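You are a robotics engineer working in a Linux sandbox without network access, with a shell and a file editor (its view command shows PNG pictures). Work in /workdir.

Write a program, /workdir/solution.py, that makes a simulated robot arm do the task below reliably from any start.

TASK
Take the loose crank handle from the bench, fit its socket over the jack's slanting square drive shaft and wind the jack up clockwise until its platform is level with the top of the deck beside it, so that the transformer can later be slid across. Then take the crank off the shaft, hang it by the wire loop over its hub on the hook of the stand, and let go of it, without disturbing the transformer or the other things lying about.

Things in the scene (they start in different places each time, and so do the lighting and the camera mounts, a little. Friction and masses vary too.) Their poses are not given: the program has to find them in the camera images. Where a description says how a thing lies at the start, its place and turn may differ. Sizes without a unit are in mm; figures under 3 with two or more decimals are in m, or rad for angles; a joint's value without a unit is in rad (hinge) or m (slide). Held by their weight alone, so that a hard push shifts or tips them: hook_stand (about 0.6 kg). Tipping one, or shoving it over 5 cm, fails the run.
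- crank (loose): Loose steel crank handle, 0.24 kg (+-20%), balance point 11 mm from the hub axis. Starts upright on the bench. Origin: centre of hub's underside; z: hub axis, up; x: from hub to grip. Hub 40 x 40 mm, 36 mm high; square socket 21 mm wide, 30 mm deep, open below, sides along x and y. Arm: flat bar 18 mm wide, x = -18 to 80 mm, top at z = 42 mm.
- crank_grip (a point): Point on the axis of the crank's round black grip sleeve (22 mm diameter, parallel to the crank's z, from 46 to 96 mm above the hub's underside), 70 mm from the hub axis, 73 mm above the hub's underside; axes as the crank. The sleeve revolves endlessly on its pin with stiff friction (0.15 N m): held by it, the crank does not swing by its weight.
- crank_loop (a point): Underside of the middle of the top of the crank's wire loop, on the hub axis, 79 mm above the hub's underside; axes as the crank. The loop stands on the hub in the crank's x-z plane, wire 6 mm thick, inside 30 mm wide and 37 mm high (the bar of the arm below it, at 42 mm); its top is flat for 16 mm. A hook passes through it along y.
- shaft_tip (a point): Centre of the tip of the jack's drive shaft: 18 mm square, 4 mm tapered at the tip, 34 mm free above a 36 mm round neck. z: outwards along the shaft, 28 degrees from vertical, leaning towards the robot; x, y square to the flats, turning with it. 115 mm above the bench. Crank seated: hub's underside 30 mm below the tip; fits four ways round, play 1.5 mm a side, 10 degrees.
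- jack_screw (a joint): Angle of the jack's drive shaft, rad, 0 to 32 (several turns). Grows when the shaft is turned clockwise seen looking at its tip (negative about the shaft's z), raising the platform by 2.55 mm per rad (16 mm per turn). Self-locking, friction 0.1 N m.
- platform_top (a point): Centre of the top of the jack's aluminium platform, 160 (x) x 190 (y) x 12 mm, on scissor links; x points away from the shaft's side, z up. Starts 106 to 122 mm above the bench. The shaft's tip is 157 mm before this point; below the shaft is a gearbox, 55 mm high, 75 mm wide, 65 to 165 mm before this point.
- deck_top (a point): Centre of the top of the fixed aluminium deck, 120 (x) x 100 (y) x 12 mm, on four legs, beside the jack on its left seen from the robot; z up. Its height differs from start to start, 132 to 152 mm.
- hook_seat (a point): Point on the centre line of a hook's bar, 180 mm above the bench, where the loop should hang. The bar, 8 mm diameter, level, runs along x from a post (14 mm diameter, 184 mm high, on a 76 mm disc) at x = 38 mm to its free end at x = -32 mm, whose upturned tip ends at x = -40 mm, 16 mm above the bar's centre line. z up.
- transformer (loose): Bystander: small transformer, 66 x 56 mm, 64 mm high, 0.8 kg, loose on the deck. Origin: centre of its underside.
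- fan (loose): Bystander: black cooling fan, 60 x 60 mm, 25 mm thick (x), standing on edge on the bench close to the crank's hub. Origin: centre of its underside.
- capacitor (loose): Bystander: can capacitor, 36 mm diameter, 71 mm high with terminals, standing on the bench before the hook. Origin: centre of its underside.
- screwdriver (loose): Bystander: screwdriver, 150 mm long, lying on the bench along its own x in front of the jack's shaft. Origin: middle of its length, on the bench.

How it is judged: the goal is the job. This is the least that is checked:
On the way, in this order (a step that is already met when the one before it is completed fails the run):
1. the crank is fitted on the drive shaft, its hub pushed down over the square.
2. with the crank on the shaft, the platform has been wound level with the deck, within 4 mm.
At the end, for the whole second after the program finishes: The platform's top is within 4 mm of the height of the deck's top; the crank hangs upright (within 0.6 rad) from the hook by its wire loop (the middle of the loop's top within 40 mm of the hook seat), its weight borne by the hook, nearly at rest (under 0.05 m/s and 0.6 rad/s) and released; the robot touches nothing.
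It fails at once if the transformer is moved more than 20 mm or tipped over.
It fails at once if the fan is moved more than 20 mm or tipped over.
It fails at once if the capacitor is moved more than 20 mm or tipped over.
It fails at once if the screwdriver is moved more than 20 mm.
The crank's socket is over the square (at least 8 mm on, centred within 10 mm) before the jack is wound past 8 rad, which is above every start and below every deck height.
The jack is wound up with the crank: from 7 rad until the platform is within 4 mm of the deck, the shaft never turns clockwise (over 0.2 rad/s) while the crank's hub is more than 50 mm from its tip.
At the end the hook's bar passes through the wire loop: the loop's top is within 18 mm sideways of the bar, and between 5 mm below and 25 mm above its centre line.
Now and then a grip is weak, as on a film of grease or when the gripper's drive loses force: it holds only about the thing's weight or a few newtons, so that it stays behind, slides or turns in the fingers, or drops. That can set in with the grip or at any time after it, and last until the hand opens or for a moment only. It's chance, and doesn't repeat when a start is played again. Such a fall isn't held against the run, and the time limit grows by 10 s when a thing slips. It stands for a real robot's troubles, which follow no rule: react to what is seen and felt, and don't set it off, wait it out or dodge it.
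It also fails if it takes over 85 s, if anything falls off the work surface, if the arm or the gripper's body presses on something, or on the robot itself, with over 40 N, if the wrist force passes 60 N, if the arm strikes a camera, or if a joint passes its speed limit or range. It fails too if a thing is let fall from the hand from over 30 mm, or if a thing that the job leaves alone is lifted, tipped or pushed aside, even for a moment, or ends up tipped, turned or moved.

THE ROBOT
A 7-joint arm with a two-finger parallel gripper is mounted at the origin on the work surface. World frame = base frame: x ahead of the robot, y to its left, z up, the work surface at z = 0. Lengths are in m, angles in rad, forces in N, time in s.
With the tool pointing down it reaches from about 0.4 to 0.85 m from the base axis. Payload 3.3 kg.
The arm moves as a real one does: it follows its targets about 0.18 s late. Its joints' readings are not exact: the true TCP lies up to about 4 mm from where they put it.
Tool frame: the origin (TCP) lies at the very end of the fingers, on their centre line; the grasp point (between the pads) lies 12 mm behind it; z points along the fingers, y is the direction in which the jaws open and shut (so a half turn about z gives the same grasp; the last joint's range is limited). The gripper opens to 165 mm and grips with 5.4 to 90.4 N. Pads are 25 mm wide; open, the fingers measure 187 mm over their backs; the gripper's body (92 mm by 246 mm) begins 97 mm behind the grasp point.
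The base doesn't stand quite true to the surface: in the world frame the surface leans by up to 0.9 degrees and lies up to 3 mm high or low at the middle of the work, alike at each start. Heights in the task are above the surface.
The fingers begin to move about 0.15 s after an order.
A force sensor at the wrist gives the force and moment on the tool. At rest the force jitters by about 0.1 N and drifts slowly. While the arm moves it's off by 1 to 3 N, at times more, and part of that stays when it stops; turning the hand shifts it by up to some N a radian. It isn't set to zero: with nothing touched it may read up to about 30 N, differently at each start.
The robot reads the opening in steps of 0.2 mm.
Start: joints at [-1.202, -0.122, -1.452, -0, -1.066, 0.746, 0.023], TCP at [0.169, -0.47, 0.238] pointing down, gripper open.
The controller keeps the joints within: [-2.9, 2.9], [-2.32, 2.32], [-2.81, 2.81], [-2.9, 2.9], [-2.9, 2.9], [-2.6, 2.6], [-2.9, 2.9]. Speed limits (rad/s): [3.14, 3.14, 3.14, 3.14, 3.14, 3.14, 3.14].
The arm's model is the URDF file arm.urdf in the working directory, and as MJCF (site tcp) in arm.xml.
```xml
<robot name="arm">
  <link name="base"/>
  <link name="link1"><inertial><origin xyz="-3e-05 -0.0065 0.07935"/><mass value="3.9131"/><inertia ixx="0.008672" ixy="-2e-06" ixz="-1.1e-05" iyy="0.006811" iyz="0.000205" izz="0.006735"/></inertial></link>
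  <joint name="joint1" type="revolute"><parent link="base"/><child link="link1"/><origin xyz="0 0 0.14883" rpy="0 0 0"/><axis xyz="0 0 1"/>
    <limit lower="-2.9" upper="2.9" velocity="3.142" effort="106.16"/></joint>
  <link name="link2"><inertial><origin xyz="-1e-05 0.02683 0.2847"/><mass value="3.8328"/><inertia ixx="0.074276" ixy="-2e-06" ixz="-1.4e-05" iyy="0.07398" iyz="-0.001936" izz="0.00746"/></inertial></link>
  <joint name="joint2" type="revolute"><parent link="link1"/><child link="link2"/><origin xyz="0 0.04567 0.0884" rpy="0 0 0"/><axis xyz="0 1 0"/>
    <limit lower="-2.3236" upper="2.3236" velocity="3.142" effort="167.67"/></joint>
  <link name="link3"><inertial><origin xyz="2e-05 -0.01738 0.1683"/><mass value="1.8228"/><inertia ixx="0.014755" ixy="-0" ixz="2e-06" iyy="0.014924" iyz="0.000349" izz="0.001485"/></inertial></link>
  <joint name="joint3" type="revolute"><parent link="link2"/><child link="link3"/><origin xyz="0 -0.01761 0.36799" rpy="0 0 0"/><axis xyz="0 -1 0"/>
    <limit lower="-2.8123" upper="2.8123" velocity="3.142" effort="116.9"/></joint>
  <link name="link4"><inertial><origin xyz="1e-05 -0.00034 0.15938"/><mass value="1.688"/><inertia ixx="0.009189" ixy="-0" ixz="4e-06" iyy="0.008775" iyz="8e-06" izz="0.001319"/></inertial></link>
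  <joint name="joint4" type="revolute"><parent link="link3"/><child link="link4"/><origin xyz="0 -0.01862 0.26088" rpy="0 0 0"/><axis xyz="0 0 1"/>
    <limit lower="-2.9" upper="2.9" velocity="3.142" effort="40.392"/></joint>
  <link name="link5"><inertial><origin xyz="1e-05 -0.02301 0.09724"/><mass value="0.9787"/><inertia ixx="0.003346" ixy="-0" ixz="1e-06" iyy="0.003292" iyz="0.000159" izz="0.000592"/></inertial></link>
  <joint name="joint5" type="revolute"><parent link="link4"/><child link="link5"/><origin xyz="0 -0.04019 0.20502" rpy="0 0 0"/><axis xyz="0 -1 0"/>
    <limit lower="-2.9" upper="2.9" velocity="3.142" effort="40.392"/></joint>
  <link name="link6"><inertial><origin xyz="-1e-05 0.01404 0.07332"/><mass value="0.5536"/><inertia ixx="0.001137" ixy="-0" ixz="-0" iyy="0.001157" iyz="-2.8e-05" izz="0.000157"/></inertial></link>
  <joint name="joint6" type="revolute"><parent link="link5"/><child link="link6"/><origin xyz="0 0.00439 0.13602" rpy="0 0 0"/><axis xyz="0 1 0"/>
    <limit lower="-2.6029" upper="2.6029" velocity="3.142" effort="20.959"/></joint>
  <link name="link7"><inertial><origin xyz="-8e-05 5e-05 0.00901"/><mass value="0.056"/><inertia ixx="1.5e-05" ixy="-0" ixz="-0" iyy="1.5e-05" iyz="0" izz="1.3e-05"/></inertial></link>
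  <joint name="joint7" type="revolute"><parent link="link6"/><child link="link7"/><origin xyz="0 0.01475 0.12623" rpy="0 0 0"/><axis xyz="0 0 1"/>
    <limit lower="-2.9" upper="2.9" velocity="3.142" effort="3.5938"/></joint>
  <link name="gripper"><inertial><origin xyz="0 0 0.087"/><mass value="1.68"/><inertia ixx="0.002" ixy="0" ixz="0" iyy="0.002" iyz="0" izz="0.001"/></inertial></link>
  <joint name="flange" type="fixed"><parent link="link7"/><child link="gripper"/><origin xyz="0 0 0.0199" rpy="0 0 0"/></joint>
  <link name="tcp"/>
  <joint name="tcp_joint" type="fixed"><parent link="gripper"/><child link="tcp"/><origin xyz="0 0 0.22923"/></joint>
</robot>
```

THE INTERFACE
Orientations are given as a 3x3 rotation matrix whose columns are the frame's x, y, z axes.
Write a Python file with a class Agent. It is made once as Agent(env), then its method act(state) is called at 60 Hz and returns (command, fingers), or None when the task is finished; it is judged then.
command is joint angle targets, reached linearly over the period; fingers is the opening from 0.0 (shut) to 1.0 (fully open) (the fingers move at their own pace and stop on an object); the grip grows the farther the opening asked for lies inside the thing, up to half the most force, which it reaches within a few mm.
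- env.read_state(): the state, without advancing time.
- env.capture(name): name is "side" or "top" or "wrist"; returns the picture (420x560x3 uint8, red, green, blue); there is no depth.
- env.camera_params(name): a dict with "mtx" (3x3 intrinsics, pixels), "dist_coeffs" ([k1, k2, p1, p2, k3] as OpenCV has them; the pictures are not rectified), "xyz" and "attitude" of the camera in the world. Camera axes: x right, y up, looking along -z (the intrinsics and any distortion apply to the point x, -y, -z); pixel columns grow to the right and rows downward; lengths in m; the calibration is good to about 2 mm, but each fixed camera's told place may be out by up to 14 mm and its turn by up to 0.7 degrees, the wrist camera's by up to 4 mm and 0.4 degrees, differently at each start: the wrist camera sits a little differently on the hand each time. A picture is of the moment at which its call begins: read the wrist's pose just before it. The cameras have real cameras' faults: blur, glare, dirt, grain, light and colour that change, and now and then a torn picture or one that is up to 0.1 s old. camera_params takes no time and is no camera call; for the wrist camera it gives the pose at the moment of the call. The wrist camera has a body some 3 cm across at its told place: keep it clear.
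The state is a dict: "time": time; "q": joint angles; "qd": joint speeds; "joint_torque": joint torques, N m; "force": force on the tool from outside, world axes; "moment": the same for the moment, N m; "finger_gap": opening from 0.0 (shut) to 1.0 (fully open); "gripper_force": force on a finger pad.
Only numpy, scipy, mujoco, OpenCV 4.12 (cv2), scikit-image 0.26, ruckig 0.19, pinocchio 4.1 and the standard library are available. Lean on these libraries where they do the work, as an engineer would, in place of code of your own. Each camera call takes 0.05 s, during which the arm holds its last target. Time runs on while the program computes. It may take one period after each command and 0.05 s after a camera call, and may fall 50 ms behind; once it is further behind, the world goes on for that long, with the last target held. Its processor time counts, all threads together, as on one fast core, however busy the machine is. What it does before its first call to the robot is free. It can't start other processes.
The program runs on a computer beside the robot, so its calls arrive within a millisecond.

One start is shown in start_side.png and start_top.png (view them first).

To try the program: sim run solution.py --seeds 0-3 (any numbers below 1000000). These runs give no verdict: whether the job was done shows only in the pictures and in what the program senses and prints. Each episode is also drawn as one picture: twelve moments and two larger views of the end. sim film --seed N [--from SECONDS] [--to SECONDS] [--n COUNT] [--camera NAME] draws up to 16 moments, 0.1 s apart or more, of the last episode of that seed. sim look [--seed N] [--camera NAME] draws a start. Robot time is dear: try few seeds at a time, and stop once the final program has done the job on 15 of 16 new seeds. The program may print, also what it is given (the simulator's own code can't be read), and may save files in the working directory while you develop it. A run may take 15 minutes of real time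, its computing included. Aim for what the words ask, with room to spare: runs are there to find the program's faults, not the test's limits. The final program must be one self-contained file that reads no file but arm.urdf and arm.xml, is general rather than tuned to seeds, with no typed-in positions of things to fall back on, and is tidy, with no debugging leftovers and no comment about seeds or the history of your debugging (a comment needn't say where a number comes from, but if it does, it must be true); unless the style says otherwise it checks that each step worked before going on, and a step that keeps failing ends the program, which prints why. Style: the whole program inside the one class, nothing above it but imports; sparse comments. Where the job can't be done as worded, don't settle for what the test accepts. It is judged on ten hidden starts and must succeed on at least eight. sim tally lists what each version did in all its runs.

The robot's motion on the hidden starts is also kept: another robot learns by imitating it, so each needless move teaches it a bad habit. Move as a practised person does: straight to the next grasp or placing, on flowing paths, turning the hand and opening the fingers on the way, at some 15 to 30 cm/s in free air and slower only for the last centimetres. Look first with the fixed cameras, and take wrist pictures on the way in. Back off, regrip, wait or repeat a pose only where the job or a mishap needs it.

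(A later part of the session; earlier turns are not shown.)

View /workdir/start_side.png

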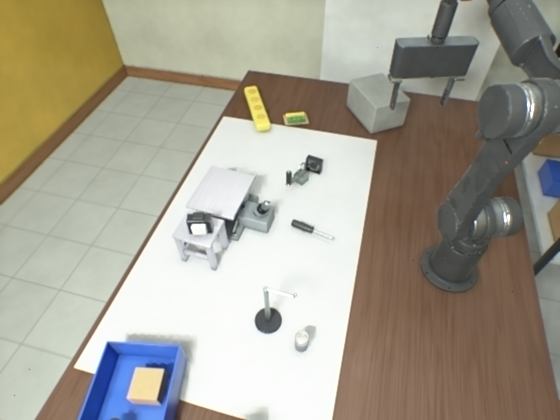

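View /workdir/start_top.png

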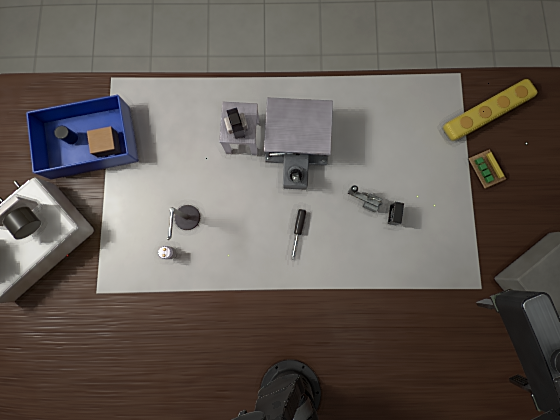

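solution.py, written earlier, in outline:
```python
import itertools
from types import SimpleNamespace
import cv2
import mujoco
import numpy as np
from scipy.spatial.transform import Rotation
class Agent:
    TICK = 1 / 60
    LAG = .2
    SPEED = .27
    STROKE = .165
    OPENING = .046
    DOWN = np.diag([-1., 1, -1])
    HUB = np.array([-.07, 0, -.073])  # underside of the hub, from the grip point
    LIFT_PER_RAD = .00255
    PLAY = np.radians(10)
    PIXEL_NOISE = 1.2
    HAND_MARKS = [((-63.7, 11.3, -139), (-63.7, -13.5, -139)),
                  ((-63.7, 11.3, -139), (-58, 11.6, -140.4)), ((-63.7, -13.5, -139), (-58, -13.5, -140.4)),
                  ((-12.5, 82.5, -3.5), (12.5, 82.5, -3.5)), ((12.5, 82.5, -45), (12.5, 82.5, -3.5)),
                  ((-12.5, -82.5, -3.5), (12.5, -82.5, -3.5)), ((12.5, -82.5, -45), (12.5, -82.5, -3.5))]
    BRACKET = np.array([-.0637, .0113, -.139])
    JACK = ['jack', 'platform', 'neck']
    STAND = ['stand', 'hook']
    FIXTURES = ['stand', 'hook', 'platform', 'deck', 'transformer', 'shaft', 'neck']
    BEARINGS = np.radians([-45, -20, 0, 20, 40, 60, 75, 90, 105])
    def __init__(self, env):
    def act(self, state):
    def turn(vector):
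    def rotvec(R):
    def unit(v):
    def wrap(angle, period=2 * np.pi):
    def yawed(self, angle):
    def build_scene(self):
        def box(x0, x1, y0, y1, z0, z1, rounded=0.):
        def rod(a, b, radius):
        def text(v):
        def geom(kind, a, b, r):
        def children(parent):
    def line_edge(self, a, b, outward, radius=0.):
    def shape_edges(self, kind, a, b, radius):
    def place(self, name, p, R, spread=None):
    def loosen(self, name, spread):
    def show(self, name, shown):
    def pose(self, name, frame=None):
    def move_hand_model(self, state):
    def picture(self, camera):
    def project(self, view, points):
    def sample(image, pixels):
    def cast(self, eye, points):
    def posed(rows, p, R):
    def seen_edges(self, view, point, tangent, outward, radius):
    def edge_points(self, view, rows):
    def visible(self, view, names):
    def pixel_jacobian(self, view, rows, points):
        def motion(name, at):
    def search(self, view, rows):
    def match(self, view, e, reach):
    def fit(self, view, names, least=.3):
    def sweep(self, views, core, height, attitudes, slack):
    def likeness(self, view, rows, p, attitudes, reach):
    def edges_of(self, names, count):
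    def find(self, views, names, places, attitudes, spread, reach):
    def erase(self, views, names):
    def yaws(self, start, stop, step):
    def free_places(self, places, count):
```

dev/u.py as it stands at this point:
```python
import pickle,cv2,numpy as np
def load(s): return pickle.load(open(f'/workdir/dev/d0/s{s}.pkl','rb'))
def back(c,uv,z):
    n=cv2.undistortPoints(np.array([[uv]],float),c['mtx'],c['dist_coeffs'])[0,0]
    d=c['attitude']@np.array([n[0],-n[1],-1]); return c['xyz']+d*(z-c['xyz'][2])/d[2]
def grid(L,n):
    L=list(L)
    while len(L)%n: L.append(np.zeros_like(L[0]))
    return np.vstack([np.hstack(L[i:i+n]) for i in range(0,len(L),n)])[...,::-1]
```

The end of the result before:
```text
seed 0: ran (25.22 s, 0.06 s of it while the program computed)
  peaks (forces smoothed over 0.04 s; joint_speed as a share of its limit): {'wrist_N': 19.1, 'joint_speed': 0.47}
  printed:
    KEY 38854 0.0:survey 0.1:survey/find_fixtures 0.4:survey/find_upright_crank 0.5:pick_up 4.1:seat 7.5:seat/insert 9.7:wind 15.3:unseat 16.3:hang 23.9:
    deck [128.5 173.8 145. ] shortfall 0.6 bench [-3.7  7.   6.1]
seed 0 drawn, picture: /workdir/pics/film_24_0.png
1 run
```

```bash
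cd /workdir && cat > dev/an.py <<'E'
import sys; sys.path.insert(0,'/workdir/dev'); sys.path.insert(0,'/workdir')
import os; os.chdir('/workdir')
from u import *
from solution import Agent
import mujoco
np.set_printoptions(suppress=True,linewidth=200)
def L(s): return pickle.load(open(f'/workdir/dev/log/s{s}.pkl','rb'))
class Env:
    def set(s,st,c,im): s.st,s.c,s.im=st,c,im
    def read_state(s): return s.st
    def camera_params(s,n): return s.c
    def capture(s,n): return s.im
def run(g):
    try:
        while True: next(g)
    except StopIteration as e: return e.value
def pic(a,n,st,c,im):
    a.env.set(st,c,im); a.state=st; v=a.picture(n); v.im=cv2.undistort(im,c['mtx'],c['dist_coeffs']); return v
def restore(a,S):
    a.world.qpos[:],a.scene.body_pos[:],a.scene.body_quat[:],a.scene.geom_group[:],a.scene.geom_pos[:]=S; mujoco.mj_kinematics(a.scene,a.world)
def draw(a,v,names,k=3,im=None):
    if im is None: im=cv2.resize(v.im,None,fx=k,fy=k,interpolation=cv2.INTER_CUBIC)
    rows=a.visible(v,names)
    if sum(map(len,rows.values())):
        e=a.edge_points(v,rows)
        for p,n in zip(e.pixel,e.normal):
            t=np.array([n[1],-n[0]])*1.; f=lambda x:tuple(int(i) for i in ((x+.5)*k-.5)*16)
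            cv2.line(im,f(p-t),f(p+t),(255,0,0),1,cv2.LINE_AA,4)
    return im
def fits(l):
    a=Agent(Env())
    for f in l['fits']:
        if l['pics'][f['pic']][0]!='wrist' and f['t']<1.5: continue
        restore(a,f['after']); n=f['names'][0]; r=lambda x:(x*1e3).round(1)
        if n=='held': p,R=a.pose('held','hand'); x=(r(p),'tilt',np.degrees(R[:2,2]).round(1),'b %.1f'%np.degrees(np.arctan2(R[1,0],R[0,0])))
        elif n=='deck': x=(r(a.pose('deck','jack')[0]),'plat',r(f['after'][0][a.dofs['platform']][2]))
        else:
            nn={'jack':'shaft','stand':'hook','hand':'wrist'}.get(n,n); p,R=a.pose(nn); x=(r(p-f['after'][0][a.dofs['arm_error']][:3]),'yaw %.1f'%np.degrees(np.arctan2(R[1,0],R[0,0])),'spin %.1f votes %.2f'%(np.degrees(a.shaft_angle()),f['votes'].max()) if nn=='shaft' else '')
        print('%.2f'%f['t'],f['phase'],'#%d'%f['pic'],n,'%.2f'%f['share'],*x)
def sheet(l,idx=None,out='dev/a.png',k=1,n=4,box=(0,0,560,330)):
    a=Agent(Env()); T=[]
    for i,P in enumerate(l['pics']):
        if (idx is None and P[0]!='wrist') or (idx is not None and i not in idx): continue
        v=pic(a,*P); F=[f for f in l['fits'] if f['pic']==i]
        if F:
            restore(a,F[-1]['after']); im=draw(a,v,list({n for f in F for n in f['names']}|({'shaft'} if any('jack' in f['names'] for f in F) else set())),k)
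        else: im=cv2.resize(v.im,None,fx=k,fy=k)
        im=im[box[1]*k:box[3]*k,box[0]*k:box[2]*k].copy(); cv2.putText(im,'#%d %.1f'%(i,P[1]['time']),(3,16),0,.6,(0,0,255),2); T.append(im)
    cv2.imwrite(out,grid(T,n))
def ticks(l,t0,t1,step=4):
    a=Agent(Env())
    for k in [k for k in l['ticks'] if t0<=k['time']<=t1][::step]:
        print('%.2f'%k['time'],k['phase'][-8:],(a.fk(k['q'])[0]*1e3).round(1),'F',k['felt'].round(1),'M',k['moment'].round(2),'gap %.1f grip %.0f'%(k['finger_gap']*165,k['gripper_force']))
if __name__=='__main__':
    l=L(sys.argv[1]); fits(l); sheet(l)
    if len(sys.argv)>2: ticks(l,*map(float,sys.argv[2:4]),int(sys.argv[4]) if len(sys.argv)>4 else 4)
E
python dev/an.py 0 3.5 23 6
```

View /workdir/pics/film_24_0.png

View /workdir/dev/a.png

```text
0.08 survey #0 hand 0.70 [ 187.4 -547.8  444.3] yaw -160.2 
1.39 pick_up #3 crank 0.61 [ 491.8 -129.4   71.8] yaw 47.3 
1.86 pick_up #4 crank 0.48 [ 491.6 -130.3   69.6] yaw 48.0 
2.99 pick_up #5 crank 0.74 [ 491.4 -132.2   69. ] yaw 47.9 
4.92 seat #6 held 0.68 [ -0.4  -1.1 -18.7] tilt [ 0.8 -0.7] b 75.6
5.34 seat #7 held 0.62 [ -0.5  -1.1 -18.9] tilt [ 0.8 -0.7] b 75.7
5.38 seat #7 jack 0.50 [570.2  56.2 110.1] yaw -11.2 spin -0.0 votes 0.00
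5.81 seat #8 held 0.75 [ -0.6  -1.1 -18.9] tilt [ 0.7 -0.8] b 75.9
5.84 seat #8 jack 0.34 [569.8  57.2 109.8] yaw 32.3 spin 40.0 votes 0.30
6.21 seat #9 held 0.69 [ -0.7  -1.  -19.2] tilt [ 0.8 -0.7] b 75.9
6.24 seat #9 jack 0.52 [570.4  56.  110.5] yaw 34.3 spin 42.0 votes 0.62
6.28 seat #9 shaft 0.64 [570.2  55.9 110.5] yaw 34.0 spin 41.7 votes 0.62
7.19 seat #10 held 0.63 [ -0.8  -0.9 -19.4] tilt [ 0.9 -0.8] b 75.9
7.22 seat #10 jack 0.68 [570.   54.6 111.7] yaw 33.9 spin 41.6 votes 0.62
10.64 wind #11 jack 0.48 [570.8  53.9 110.4] yaw -18.8 spin -6.6 votes 0.62
10.68 wind #11 deck 0.69 [129.3 173.8 144. ] plat 0.2
11.14 wind #12 jack 0.62 [569.5  54.2 109.8] yaw -76.9 spin -62.9 votes 0.62
11.18 wind #12 deck 0.67 [128.7 173.7 144.7] plat 0.1
13.14 wind #13 jack 0.56 [569.7  54.5 109.9] yaw 11.0 spin 20.1 votes 0.62
13.18 wind #13 deck 0.67 [128.8 173.8 144.2] plat 0.2
13.64 wind #14 jack 0.70 [569.6  54.5 109.8] yaw -51.2 spin -36.5 votes 0.62
13.68 wind #14 deck 0.69 [128.6 173.8 144.6] plat 0.2
17.19 hang #15 held 0.78 [ -0.7   0.1 -19.9] tilt [0.1 0.5] b 27.8
17.23 hang #15 stand 0.46 [409.1 302.7 179.3] yaw -7.1 
17.66 hang #16 held 0.82 [ -0.8   0.2 -19.6] tilt [-0.1  0.7] b 28.0
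17.69 hang #16 stand 0.63 [409.5 305.1 178.1] yaw -7.6 
18.12 hang #17 held 0.76 [ -0.8   0.4 -19.4] tilt [-0.4  0.7] b 28.1
18.16 hang #17 stand 0.65 [410.4 305.4 177.7] yaw -7.6 
18.31 hang #18 held 0.78 [ -0.9   0.5 -19.1] tilt [-0.6  0.8] b 28.2
18.34 hang #18 stand 0.77 [410.5 305.  177.3] yaw -7.7 
19.39 hang #19 held 0.63 [ -1.    0.4 -18.9] tilt [-0.5  0.8] b 28.1
19.43 hang #19 stand 0.66 [410.2 303.  177.8] yaw -7.4 
3.51 pick_up [ 491.6 -130.6   75.1] F [  4.3   8.7 -14.5] M [ 0.31 -0.28 -0.08] gap 46.1 grip 0
3.61 pick_up [ 491.3 -130.9   64.6] F [  3.8   8.4 -15. ] M [ 0.29 -0.29 -0.06] gap 46.1 grip 0
3.71 pick_up [ 491.1 -131.3   57.4] F [  3.7   7.7 -14.2] M [ 0.31 -0.28 -0.07] gap 46.1 grip 0
3.81 pick_up [ 491.2 -131.7   53.5] F [  4.    7.9 -14.1] M [ 0.3  -0.28 -0.08] gap 46.1 grip 0
3.91 pick_up [ 491.3 -131.9   52. ] F [  4.1   8.2 -13.9] M [ 0.3  -0.29 -0.05] gap 46.1 grip 0
4.01 pick_up [ 491.4 -132.1   51.5] F [  3.9   8.4 -13.6] M [ 0.3  -0.29 -0.06] gap 40.3 grip 0
4.11 pick_up [ 491.4 -132.1   51.3] F [  4.    8.4 -13.2] M [ 0.37 -0.29 -0.08] gap 21.1 grip 45
4.21 seat [ 491.4 -132.1   51.3] F [  3.8   8.3 -12.9] M [ 0.34 -0.27 -0.08] gap 21.1 grip 45
4.31 seat [ 491.4 -132.1   51.3] F [  3.9   8.4 -13. ] M [ 0.33 -0.27 -0.08] gap 21.1 grip 45
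4.41 seat [ 491.2 -132.    51.5] F [  4.3   8.4 -14.2] M [ 0.23 -0.46 -0.07] gap 21.1 grip 45
4.51 seat [ 488.9 -131.3   55.9] F [  3.7   8.7 -17.7] M [ 0.41 -0.33 -0.07] gap 21.1 grip 45
4.61 seat [ 489.5 -131.5   68.3] F [  4.2   8.6 -17.2] M [ 0.39 -0.39 -0.08] gap 21.1 grip 45
4.71 seat [ 490.9 -131.8   85.8] F [  3.6   7.  -15.7] M [ 0.36 -0.39 -0.02] gap 21.1 grip 45
4.81 seat [ 491.8 -132.   104.1] F [  3.8   7.3 -15.5] M [ 0.39 -0.38 -0.05] gap 21.1 grip 45
4.96 seat [ 491.3 -131.   125. ] F [  4.3   8.  -13.8] M [ 0.36 -0.34 -0.08] gap 21.1 grip 45
5.06 seat [ 491.1 -126.5  132.9] F [  3.8   6.6 -15.8] M [ 0.34 -0.27 -0.06] gap 21.1 grip 45
5.16 seat [ 489.3 -115.   138.3] F [  2.3   5.9 -17.4] M [ 0.27 -0.25 -0.06] gap 21.1 grip 45
5.26 seat [487.2 -96.9 141.7] F [  5.    5.5 -15.4] M [ 0.35 -0.25 -0.05] gap 21.1 grip 45
5.41 seat [482.5 -64.  145.8] F [  2.9  10.4 -16.9] M [ 0.52 -0.04 -0.  ] gap 21.1 grip 45
5.51 seat [480.2 -47.1 148.1] F [  2.9   4.5 -14.9] M [ 0.1   0.15 -0.05] gap 21.1 grip 45
5.61 seat [477.6 -22.2 150.7] F [  3.2   8.4 -14.8] M [0.56 0.24 0.03] gap 21.1 grip 45
5.71 seat [474.4   3.2 153.3] F [  4.1   6.9 -14.1] M [0.6  0.38 0.05] gap 21.1 grip 45
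5.86 seat [469.3  40.8 156.2] F [  3.2   9.5 -16. ] M [0.89 0.63 0.16] gap 21.1 grip 45
5.96 seat [466.7  56.6 157.7] F [  4.9   6.  -15. ] M [ 0.32  0.65 -0.05] gap 21.1 grip 45
6.06 seat [463.4  76.4 158.8] F [  4.    7.5 -15.5] M [0.68 0.86 0.11] gap 21.1 grip 45
6.21 seat [459.4 100.5 160.1] F [  1.8   8.6 -15.7] M [0.87 1.05 0.22] gap 21.1 grip 45
6.31 seat [458.2 108.1 160.7] F [  1.7   7.3 -16. ] M [0.78 1.06 0.18] gap 21.1 grip 45
6.41 seat [458.3 112.3 161.1] F [  2.5   7.7 -16.3] M [0.78 1.11 0.17] gap 21.1 grip 45
6.51 seat [460.4 114.1 161.5] F [  1.6   7.3 -15.5] M [0.72 1.03 0.17] gap 21.1 grip 45
6.61 seat [464.8 115.1 160.4] F [  1.    6.8 -17.2] M [0.7  1.31 0.12] gap 21.1 grip 45
6.71 seat [476.  117.2 162.4] F [  3.9   7.2 -15.1] M [0.73 1.08 0.15] gap 21.1 grip 45
6.81 seat [488.  119.5 162.3] F [  3.4   6.8 -15.7] M [0.73 1.06 0.16] gap 21.1 grip 45
6.91 seat [497.4 120.6 158.8] F [  3.4   7.6 -14.7] M [0.74 1.03 0.19] gap 21.1 grip 45
7.01 seat [503.1 120.4 153.3] F [  3.2   7.2 -16.2] M [0.76 1.16 0.14] gap 21.1 grip 45
7.11 seat [507.6 120.1 150. ] F [  2.9   7.7 -16.1] M [0.73 1.12 0.16] gap 21.1 grip 45
7.26 seat [510.7 120.  146.7] F [  3.2   7.6 -16.5] M [0.73 1.13 0.16] gap 21.1 grip 45
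7.36 seat [510.9 120.2 145.2] F [  3.3   7.2 -16.3] M [0.71 1.13 0.16] gap 21.1 grip 45
7.46 seat [510.7 120.5 144.4] F [  3.    7.5 -16.1] M [0.71 1.1  0.16] gap 21.1 grip 45
7.56 t/insert [510.1 120.8 143.6] F [ 0.  -0.1 -0. ] M [0.71 1.13 0.17] gap 21.1 grip 45
7.66 t/insert [510.  121.  143.4] F [-0.1  0.2  0. ] M [0.75 1.11 0.18] gap 21.1 grip 45
7.76 t/insert [510.1 120.3 143.1] F [-0.1 -0.1  0.2] M [0.71 1.14 0.14] gap 21.1 grip 45
7.86 t/insert [510.8 120.3 142.9] F [ 0.1 -0.   0.3] M [0.71 1.12 0.16] gap 21.1 grip 45
7.96 t/insert [511.7 120.  142.3] F [-0.1  0.1  0.4] M [0.72 1.12 0.16] gap 21.1 grip 45
8.06 t/insert [512.4 119.5 140.9] F [-0.1 -0.1 -0. ] M [0.73 1.13 0.16] gap 21.1 grip 45
8.16 t/insert [513.1 119.1 139.4] F [-0.4 -0.3  0.3] M [0.71 1.12 0.16] gap 21.1 grip 45
8.26 t/insert [513.8 118.8 137.9] F [-0.  -0.3  0.4] M [0.72 1.13 0.15] gap 21.1 grip 45
8.36 t/insert [514.5 118.5 136.5] F [-0.4 -0.8  0.5] M [0.72 1.12 0.16] gap 21.1 grip 45
8.46 t/insert [515.2 118.3 135.1] F [-0.5 -0.3  0.4] M [0.73 1.11 0.14] gap 21.1 grip 45
8.56 t/insert [515.9 118.2 133.8] F [-0.1 -0.2  0.2] M [0.71 1.13 0.16] gap 21.1 grip 45
8.66 t/insert [516.5 118.  132.6] F [-0.2 -0.8 -0.1] M [0.73 1.14 0.15] gap 21.1 grip 45
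8.76 t/insert [517.2 117.9 131.2] F [ 0.3 -0.2  0.3] M [0.74 1.13 0.15] gap 21.1 grip 45
8.86 t/insert [517.9 117.8 129.9] F [-0.3 -0.2 -0.2] M [0.72 1.13 0.17] gap 21.1 grip 45
8.96 t/insert [518.9 117.7 128.2] F [-0.5 -0.6  0.4] M [0.71 1.13 0.16] gap 21.1 grip 45
9.06 t/insert [520.2 117.5 125.8] F [-0.6 -0.6  0.6] M [0.72 1.13 0.16] gap 21.1 grip 45
9.16 t/insert [521.5 117.1 122.9] F [-0.1 -0.3  0.5] M [0.72 1.12 0.15] gap 21.1 grip 45
9.26 t/insert [523.  116.9 120. ] F [-0.2 -0.4  0.2] M [0.71 1.13 0.14] gap 21.1 grip 45
9.36 t/insert [524.2 116.6 117.4] F [ 0.1 -0.1  0.1] M [0.72 1.13 0.15] gap 21.1 grip 45
9.46 t/insert [525.2 116.5 115.5] F [-0.3 -0.3  0.5] M [0.72 1.14 0.17] gap 21.1 grip 45
9.56 t/insert [526.  116.4 114.1] F [ 0.  -0.3 -0.1] M [0.74 1.14 0.16] gap 21.1 grip 45
9.66 t/insert [526.7 116.3 112.8] F [-0.8 -0.1  1.3] M [0.81 1.28 0.17] gap 21.1 grip 45
9.76 wind [527.1 116.5 111.9] F [-4.9  2.2  4.1] M [0.91 1.53 0.13] gap 21.1 grip 45
9.86 wind [527.1 116.5 111.9] F [-5.7  2.3  5.1] M [0.95 1.62 0.11] gap 21.1 grip 45
9.96 wind [528.  117.1 112.1] F [-6.9  1.6  5.1] M [ 0.66  1.63 -0.06] gap 21.1 grip 45
10.06 wind [531.4 119.  113.8] F [-5.5  1.3  4.5] M [ 0.5   1.5  -0.14] gap 21.1 grip 45
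10.16 wind [537.2 121.8 116.8] F [-4.5  0.1  2.5] M [ 0.36  1.58 -0.22] gap 21.1 grip 45
10.26 wind [545.7 124.5 121.2] F [-6.7  0.9  1.6] M [ 0.68  1.99 -0.11] gap 21.1 grip 45
10.36 wind [556.8 126.  126.8] F [-5.1  0.3  0.6] M [0.88 2.   0.01] gap 21.1 grip 45
10.46 wind [570.2 124.7 133.9] F [-4.3  3.2  0.2] M [1.36 1.9  0.26] gap 21.1 grip 45
10.56 wind [584.5 119.5 141.8] F [-2.4  3.1  0.8] M [1.57 1.76 0.39] gap 21.1 grip 45
10.71 wind [601.6 105.9 152. ] F [-1.4  2.   1.2] M [1.57 1.63 0.41] gap 21.1 grip 45
10.81 wind [609.3  94.8 157.1] F [-3.   2.3  0.4] M [1.67 1.52 0.48] gap 21.1 grip 45
10.91 wind [615.4  79.9 161.7] F [-1.   2.9  1.1] M [1.7  1.35 0.52] gap 21.1 grip 45
11.01 wind [618.4  63.  164.8] F [-1.6  3.8  1.8] M [1.81 1.53 0.54] gap 21.1 grip 45
11.16 wind [615.   37.  166.1] F [-2.4  3.5 -0.5] M [1.83 1.42 0.57] gap 21.1 grip 45
11.26 wind [610.3  24.9 165. ] F [-1.   5.3 -0.4] M [2.13 1.3  0.73] gap 21.1 grip 45
11.36 wind [602.4  12.4 162.5] F [ 0.3  4.8 -0.3] M [2.09 0.93 0.76] gap 21.1 grip 45
11.46 wind [591.4   1.2 158.5] F [ 2.9  3.6 -1.9] M [1.86 0.48 0.7 ] gap 21.1 grip 45
11.56 wind [578.1  -7.2 153. ] F [ 4.3  2.3 -1.4] M [1.33 0.   0.47] gap 21.1 grip 45
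11.66 wind [563.3 -12.1 146.2] F [ 6.4 -0.7  0.3] M [ 0.71 -0.3   0.17] gap 21.1 grip 45
11.76 wind [548.2 -13.2 138.5] F [ 6.5 -2.9 -0.4] M [ 0.15 -0.22 -0.12] gap 21.1 grip 45
11.86 wind [533.   -9.7 130.4] F [ 3.6 -6.4  0.4] M [-0.57  0.07 -0.55] gap 21.1 grip 45
11.96 wind [519.   -2.  122.3] F [ 3.5 -7.6  0.8] M [-0.87  0.43 -0.73] gap 21.1 grip 45
12.06 wind [506.9  10.1 114.5] F [-2.5 -7.6  2.1] M [-0.99  1.23 -0.9 ] gap 21.1 grip 45
12.16 wind [498.   26.3 107.8] F [-6.8 -7.   3.6] M [-0.7   2.05 -0.87] gap 21.1 grip 45
12.26 wind [493.8  43.9 103.8] F [-9.7 -4.8  5.4] M [-0.57  2.45 -0.81] gap 21.1 grip 45
12.36 wind [493.7  62.2 100.8] F [-11.1  -2.3   6.1] M [-0.17  2.53 -0.62] gap 21.1 grip 45
12.46 wind [498.2  80.8 101.6] F [-10.7  -1.3   5.8] M [ 0.03  1.97 -0.44] gap 21.1 grip 45
12.56 wind [506.2  96.3 104.6] F [-7.   0.3  2.7] M [ 0.34  2.09 -0.3 ] gap 21.1 grip 45
12.66 wind [517.4 109.3 109.3] F [-7.7  0.7  1.8] M [ 0.88  2.35 -0.05] gap 21.1 grip 45
12.76 wind [531.9 119.3 116. ] F [-7.3  2.8  0.4] M [1.49 2.38 0.23] gap 21.1 grip 45
12.86 wind [548.3 124.8 124. ] F [-4.8  3.8 -2.3] M [1.79 2.16 0.44] gap 21.1 grip 45
12.96 wind [564.8 125.3 132.5] F [-2.3  3.4 -2.3] M [1.89 1.89 0.5 ] gap 21.1 grip 45
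13.06 wind [580.6 120.9 141. ] F [-1.   3.5 -2.3] M [1.93 1.63 0.58] gap 21.1 grip 45
13.21 wind [598.7 107.9 151.7] F [-0.1  2.7 -2.4] M [1.72 1.49 0.5 ] gap 21.1 grip 45
13.31 wind [606.8  97.1 157.1] F [-0.1  3.7 -3.5] M [1.82 1.3  0.56] gap 21.1 grip 45
13.41 wind [613.4  82.3 162.1] F [ 0.9  4.  -2.4] M [1.82 1.18 0.58] gap 21.1 grip 45
13.51 wind [617.   65.5 165.2] F [-0.7  5.   0.2] M [1.8  1.14 0.57] gap 21.1 grip 45
13.66 wind [614.2  39.3 166.9] F [-0.8  3.  -3.6] M [1.79 1.31 0.54] gap 21.1 grip 45
13.76 wind [609.9  27.1 165.9] F [ 0.1  5.4 -3.4] M [2.1  1.23 0.7 ] gap 21.1 grip 45
13.86 wind [602.3  14.2 163.5] F [ 1.   5.2 -3.7] M [2.08 0.91 0.76] gap 21.1 grip 45
13.96 wind [591.4   2.6 159.4] F [ 2.2  4.7 -3.4] M [1.96 0.54 0.73] gap 21.1 grip 45
14.06 wind [578.3  -6.1 153.9] F [ 5.5  5.  -4.1] M [1.61 0.11 0.59] gap 21.1 grip 45
14.16 wind [563.7 -11.1 147.2] F [ 7.7  2.3 -4.5] M [ 0.63 -0.32  0.14] gap 21.1 grip 45
14.26 wind [548.7 -12.5 139.6] F [ 8.6  0.7 -6.2] M [ 0.79 -0.25  0.21] gap 21.1 grip 45
14.36 wind [534.1  -9.6 131.8] F [ 8.  -2.7 -4.2] M [-0.15 -0.13 -0.3 ] gap 21.1 grip 45
14.46 wind [519.8  -2.1 123.5] F [ 4.7 -5.3 -2.7] M [-0.65  0.33 -0.61] gap 21.1 grip 45
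14.56 wind [507.8   9.3 115.9] F [ 0.9 -6.6  0.5] M [-0.85  0.92 -0.81] gap 21.1 grip 45
14.66 wind [499.4  23.2 109.8] F [-3.9 -6.9  1.9] M [-0.78  1.51 -0.82] gap 21.1 grip 45
14.76 wind [494.7  37.6 106. ] F [-5.8 -5.9  2.2] M [-0.59  2.01 -0.77] gap 21.1 grip 45
14.86 wind [493.   50.9 103. ] F [-7.4 -4.3  2.8] M [-0.33  1.87 -0.63] gap 21.1 grip 45
14.96 wind [493.5  62.4 101.6] F [-8.2 -3.6  4.6] M [-0.15  2.04 -0.55] gap 21.1 grip 45
15.06 wind [495.2  71.7 101.6] F [-8.2 -2.3  4.4] M [ 0.    2.08 -0.47] gap 21.1 grip 45
15.16 wind [497.1  78.3 102.1] F [-7.4 -1.4  3.5] M [ 0.12  1.99 -0.41] gap 21.1 grip 45
15.26 wind [498.5  82.2 102.5] F [-5.6 -1.8  2.7] M [ 0.16  1.89 -0.38] gap 21.1 grip 45
15.36 unseat [499.4  84.4 102.9] F [-5.2 -2.2  2. ] M [ 0.14  1.85 -0.36] gap 21.1 grip 45
15.46 unseat [499.8  85.4 103.1] F [-4.7 -2.   2.2] M [ 0.18  1.83 -0.38] gap 21.1 grip 45
15.56 unseat [499.8  85.4 103.2] F [-4.8 -2.2  1.3] M [ 0.29  1.9  -0.3 ] gap 21.1 grip 45
15.66 unseat [499.8  85.  104.1] F [-2.6 -0.9 -1.5] M [ 0.67  1.8  -0.05] gap 21.1 grip 45
15.76 unseat [499.5  84.5 104.4] F [ 0.7 -0.2 -2.5] M [0.76 1.37 0.18] gap 21.1 grip 45
15.86 unseat [499.4  84.3 104.9] F [ 2.7 -0.7 -3.9] M [0.61 1.06 0.16] gap 21.1 grip 45
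15.96 unseat [499.4  84.4 106.5] F [ 7.5 -3.2 -7.7] M [ 0.11  0.47 -0.03] gap 21.1 grip 45
16.06 unseat [498.5  84.3 109.5] F [10.6 -4.5 -4.7] M [0.46 0.47 0.14] gap 21.1 grip 45
16.16 unseat [494.9  85.  115.6] F [ 6.3 -2.9 -1.8] M [ 0.14  0.1  -0.  ] gap 21.1 grip 45
16.26 unseat [490.7  86.2 123.9] F [ 5.5 -3.  -1.3] M [ 0.14  0.15 -0.02] gap 21.1 grip 45
16.36 hang [484.8  87.5 132.3] F [ 1.1 -1.1  0. ] M [0.65 1.18 0.13] gap 21.1 grip 45
16.46 hang [479.   89.5 140.4] F [-1.1 -1.   0.5] M [0.66 1.16 0.13] gap 21.1 grip 45
16.56 hang [474.2  92.2 147.8] F [-0.3 -0.   0.4] M [0.67 1.09 0.17] gap 21.1 grip 45
16.66 hang [467.9  94.4 152.9] F [ 0.5 -0.2  0.4] M [0.68 1.02 0.17] gap 21.1 grip 45
16.76 hang [457.5 102.  155.8] F [ 0.5 -0.2  0.5] M [0.6  0.98 0.11] gap 21.1 grip 45
16.86 hang [442.1 115.1 157.4] F [ 1.9 -1.2  0.4] M [0.61 0.96 0.09] gap 21.1 grip 45
16.96 hang [422.4 132.7 159.3] F [ 0.6 -1.3 -0.2] M [0.68 0.93 0.12] gap 21.1 grip 45
17.06 hang [400.2 153.  161. ] F [ 0.6 -1.9  1.5] M [0.69 0.84 0.09] gap 21.1 grip 45
17.21 hang [366.5 186.4 162.7] F [-1.4  2.3  0.2] M [1.12 0.93 0.19] gap 21.1 grip 45
17.31 hang [350.7 201.3 163.8] F [-1.  -0.4  0.2] M [0.64 0.67 0.05] gap 21.1 grip 45
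17.41 hang [335.8 219.4 164.8] F [-0.6 -0.  -0.8] M [0.71 0.6  0.05] gap 21.1 grip 45
17.51 hang [323.  238.9 166. ] F [ 0.   1.3 -1.3] M [0.74 0.53 0.03] gap 21.1 grip 45
17.66 hang [310.9 267.9 167.6] F [-0.7  3.1  0.2] M [ 0.83  0.46 -0.  ] gap 21.1 grip 45
17.76 hang [308.3 283.5 168.4] F [-0.9  0.5 -0. ] M [0.73 0.24 0.03] gap 21.1 grip 45
17.86 hang [306.2 297.5 169.3] F [-0.1  0.1  0.6] M [ 0.63  0.27 -0.05] gap 21.1 grip 45
17.96 hang [309.4 316.1 170.3] F [-1.   2.1  1.9] M [ 0.67  0.14 -0.05] gap 21.1 grip 45
18.11 hang [317.5 343.  171.5] F [-0.2  1.3  0.5] M [ 0.82 -0.07 -0.06] gap 21.1 grip 45
18.21 hang [322.3 356.  171.5] F [-0.1 -0.1 -0.3] M [ 0.75 -0.13 -0.06] gap 21.1 grip 45
18.36 hang [328.4 371.5 171.6] F [1.5 1.4 1.6] M [ 0.83 -0.28 -0.05] gap 21.1 grip 45
18.46 hang [331.2 378.1 171.7] F [0.5 1.  0.9] M [ 0.79 -0.26 -0.05] gap 21.1 grip 45
18.56 hang [333.4 382.3 171.5] F [0.4 1.2 1.3] M [ 0.82 -0.28 -0.07] gap 21.1 grip 45
18.66 hang [335.7 383.5 171. ] F [0.6 1.2 0.2] M [ 0.79 -0.28 -0.07] gap 21.1 grip 45
18.76 hang [339.4 383.3 170.6] F [0.3 0.7 0.9] M [ 0.78 -0.24 -0.08] gap 21.1 grip 45
18.86 hang [346.1 382.4 170.4] F [0.2 2.  0.3] M [ 0.78 -0.25 -0.07] gap 21.1 grip 45
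18.96 hang [356.1 380.5 170.3] F [0.8 1.3 0.5] M [ 0.77 -0.27 -0.05] gap 21.1 grip 45
19.06 hang [368.1 378.3 170.1] F [0.2 0.2 0.6] M [ 0.77 -0.3  -0.06] gap 21.1 grip 45
19.16 hang [380.9 376.2 169.9] F [-0.  -0.1  0.9] M [ 0.77 -0.33 -0.07] gap 21.1 grip 45
19.26 hang [393.1 374.5 169.8] F [-0.1  0.7  0.7] M [ 0.76 -0.34 -0.05] gap 21.1 grip 45
19.41 hang [408.  371.5 169.6] F [ 1.5 -0.4 -0.7] M [ 0.72 -0.48 -0.03] gap 21.1 grip 45
19.51 hang [412.3 371.1 169.6] F [ 1.1 -0.   0.2] M [ 0.75 -0.34 -0.04] gap 21.1 grip 45
19.61 hang [414.6 371.4 169.6] F [ 1.2  0.5 -0. ] M [ 0.77 -0.35 -0.06] gap 21.1 grip 45
19.71 hang [415.5 371.7 169.1] F [ 0.7  0.1 -0. ] M [ 0.75 -0.3  -0.06] gap 21.1 grip 45
19.81 hang [416.5 373.  168. ] F [1.1 0.4 1.1] M [ 0.8  -0.37 -0.04] gap 21.1 grip 45
19.91 hang [415.  372.8 163.2] F [ 0.2 -0.   0.1] M [ 0.79 -0.3  -0.05] gap 21.1 grip 45
20.01 hang [414.5 370.7 158.1] F [ 0.8  0.1 -0. ] M [ 0.77 -0.28 -0.09] gap 21.1 grip 45
20.11 hang [414.4 368.9 153.7] F [1.1 0.  0.6] M [ 0.73 -0.24 -0.08] gap 21.1 grip 45
20.21 hang [414.7 368.  151.7] F [0.  1.5 5. ] M [ 0.6  -0.11 -0.15] gap 21.1 grip 45
20.31 hang [414.8 367.6 150.8] F [-0.2  2.2  6.4] M [ 0.58 -0.01 -0.17] gap 21.1 grip 45
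20.41 hang [414.9 367.3 150.4] F [-0.4  2.5  7.4] M [ 0.54  0.02 -0.19] gap 21.1 grip 45
20.51 hang [414.9 367.1 150.1] F [-0.4  2.5  7.6] M [ 0.54  0.04 -0.2 ] gap 21.1 grip 45
20.61 hang [414.9 367.1 150.1] F [-0.2  2.5  7.8] M [ 0.54  0.03 -0.2 ] gap 21.1 grip 45
20.71 hang [415.  367.1 150.1] F [-0.3  2.6  7.8] M [ 0.55  0.04 -0.2 ] gap 21.1 grip 45
20.81 hang [415.3 367.1 149.7] F [0.8 1.5 3.9] M [ 0.78 -0.33 -0.05] gap 21.5 grip 7
20.91 hang [415.1 366.5 149. ] F [0.9 0.  2. ] M [ 0.55 -0.27 -0.06] gap 22.9 grip 0
21.01 hang [415.1 366.4 148.9] F [0.7 0.2 2.1] M [ 0.58 -0.31 -0.07] gap 24.6 grip 0
21.11 hang [415.1 366.3 148.9] F [0.8 0.1 2.2] M [ 0.54 -0.26 -0.06] gap 26.5 grip 0
21.21 hang [415.1 366.3 148.9] F [0.7 0.1 2.2] M [ 0.56 -0.28 -0.07] gap 28.3 grip 0
21.31 hang [415.1 366.3 148.9] F [0.7 0.2 2.1] M [ 0.56 -0.27 -0.06] gap 31.2 grip 0
21.41 hang [415.1 366.3 148.9] F [0.6 0.3 2.4] M [ 0.57 -0.28 -0.06] gap 40.3 grip 0
21.51 hang [415.1 366.3 148.9] F [0.6 0.3 2.2] M [ 0.56 -0.28 -0.04] gap 45.3 grip 0
21.61 hang [414.9 366.  148.9] F [0.7 0.4 2.1] M [ 0.57 -0.3  -0.05] gap 45.9 grip 0
21.71 hang [413.9 365.1 150.1] F [0.4 0.  1.1] M [ 0.55 -0.27 -0.07] gap 45.9 grip 0
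21.81 hang [414.  365.2 156.4] F [1.  0.7 1.4] M [ 0.58 -0.3  -0.05] gap 46.1 grip 0
21.91 hang [414.4 365.7 166.9] F [ 1.  -0.1  2.5] M [ 0.58 -0.28 -0.06] gap 46.1 grip 0
22.01 hang [414.7 366.1 180.5] F [0.8 0.7 2.4] M [ 0.55 -0.29 -0.05] gap 46.1 grip 0
22.11 hang [414.9 366.6 195.1] F [ 1.  -0.4  2.9] M [ 0.56 -0.29 -0.05] gap 46.1 grip 0
22.21 hang [415.1 366.8 207.9] F [0.9 0.3 2.1] M [ 0.56 -0.28 -0.07] gap 46.1 grip 0
22.31 hang [415.  366.8 216.7] F [0.8 0.4 3.1] M [ 0.53 -0.3  -0.07] gap 46.1 grip 0
22.41 hang [414.8 366.7 221.3] F [0.6 0.6 2.6] M [ 0.56 -0.3  -0.06] gap 46.1 grip 0
22.51 hang [414.6 366.6 222.9] F [0.7 0.3 2.4] M [ 0.56 -0.28 -0.07] gap 46.1 grip 0
22.66 hang [414.4 366.5 223.4] F [0.7 0.2 2.2] M [ 0.57 -0.3  -0.05] gap 46.1 grip 0
22.76 hang [414.5 366.5 223.5] F [0.7 0.2 2.2] M [ 0.57 -0.29 -0.07] gap 46.1 grip 0
22.91 hang [414.5 366.5 223.7] F [0.8 0.4 2.1] M [ 0.58 -0.3  -0.07] gap 46.1 grip 0
```

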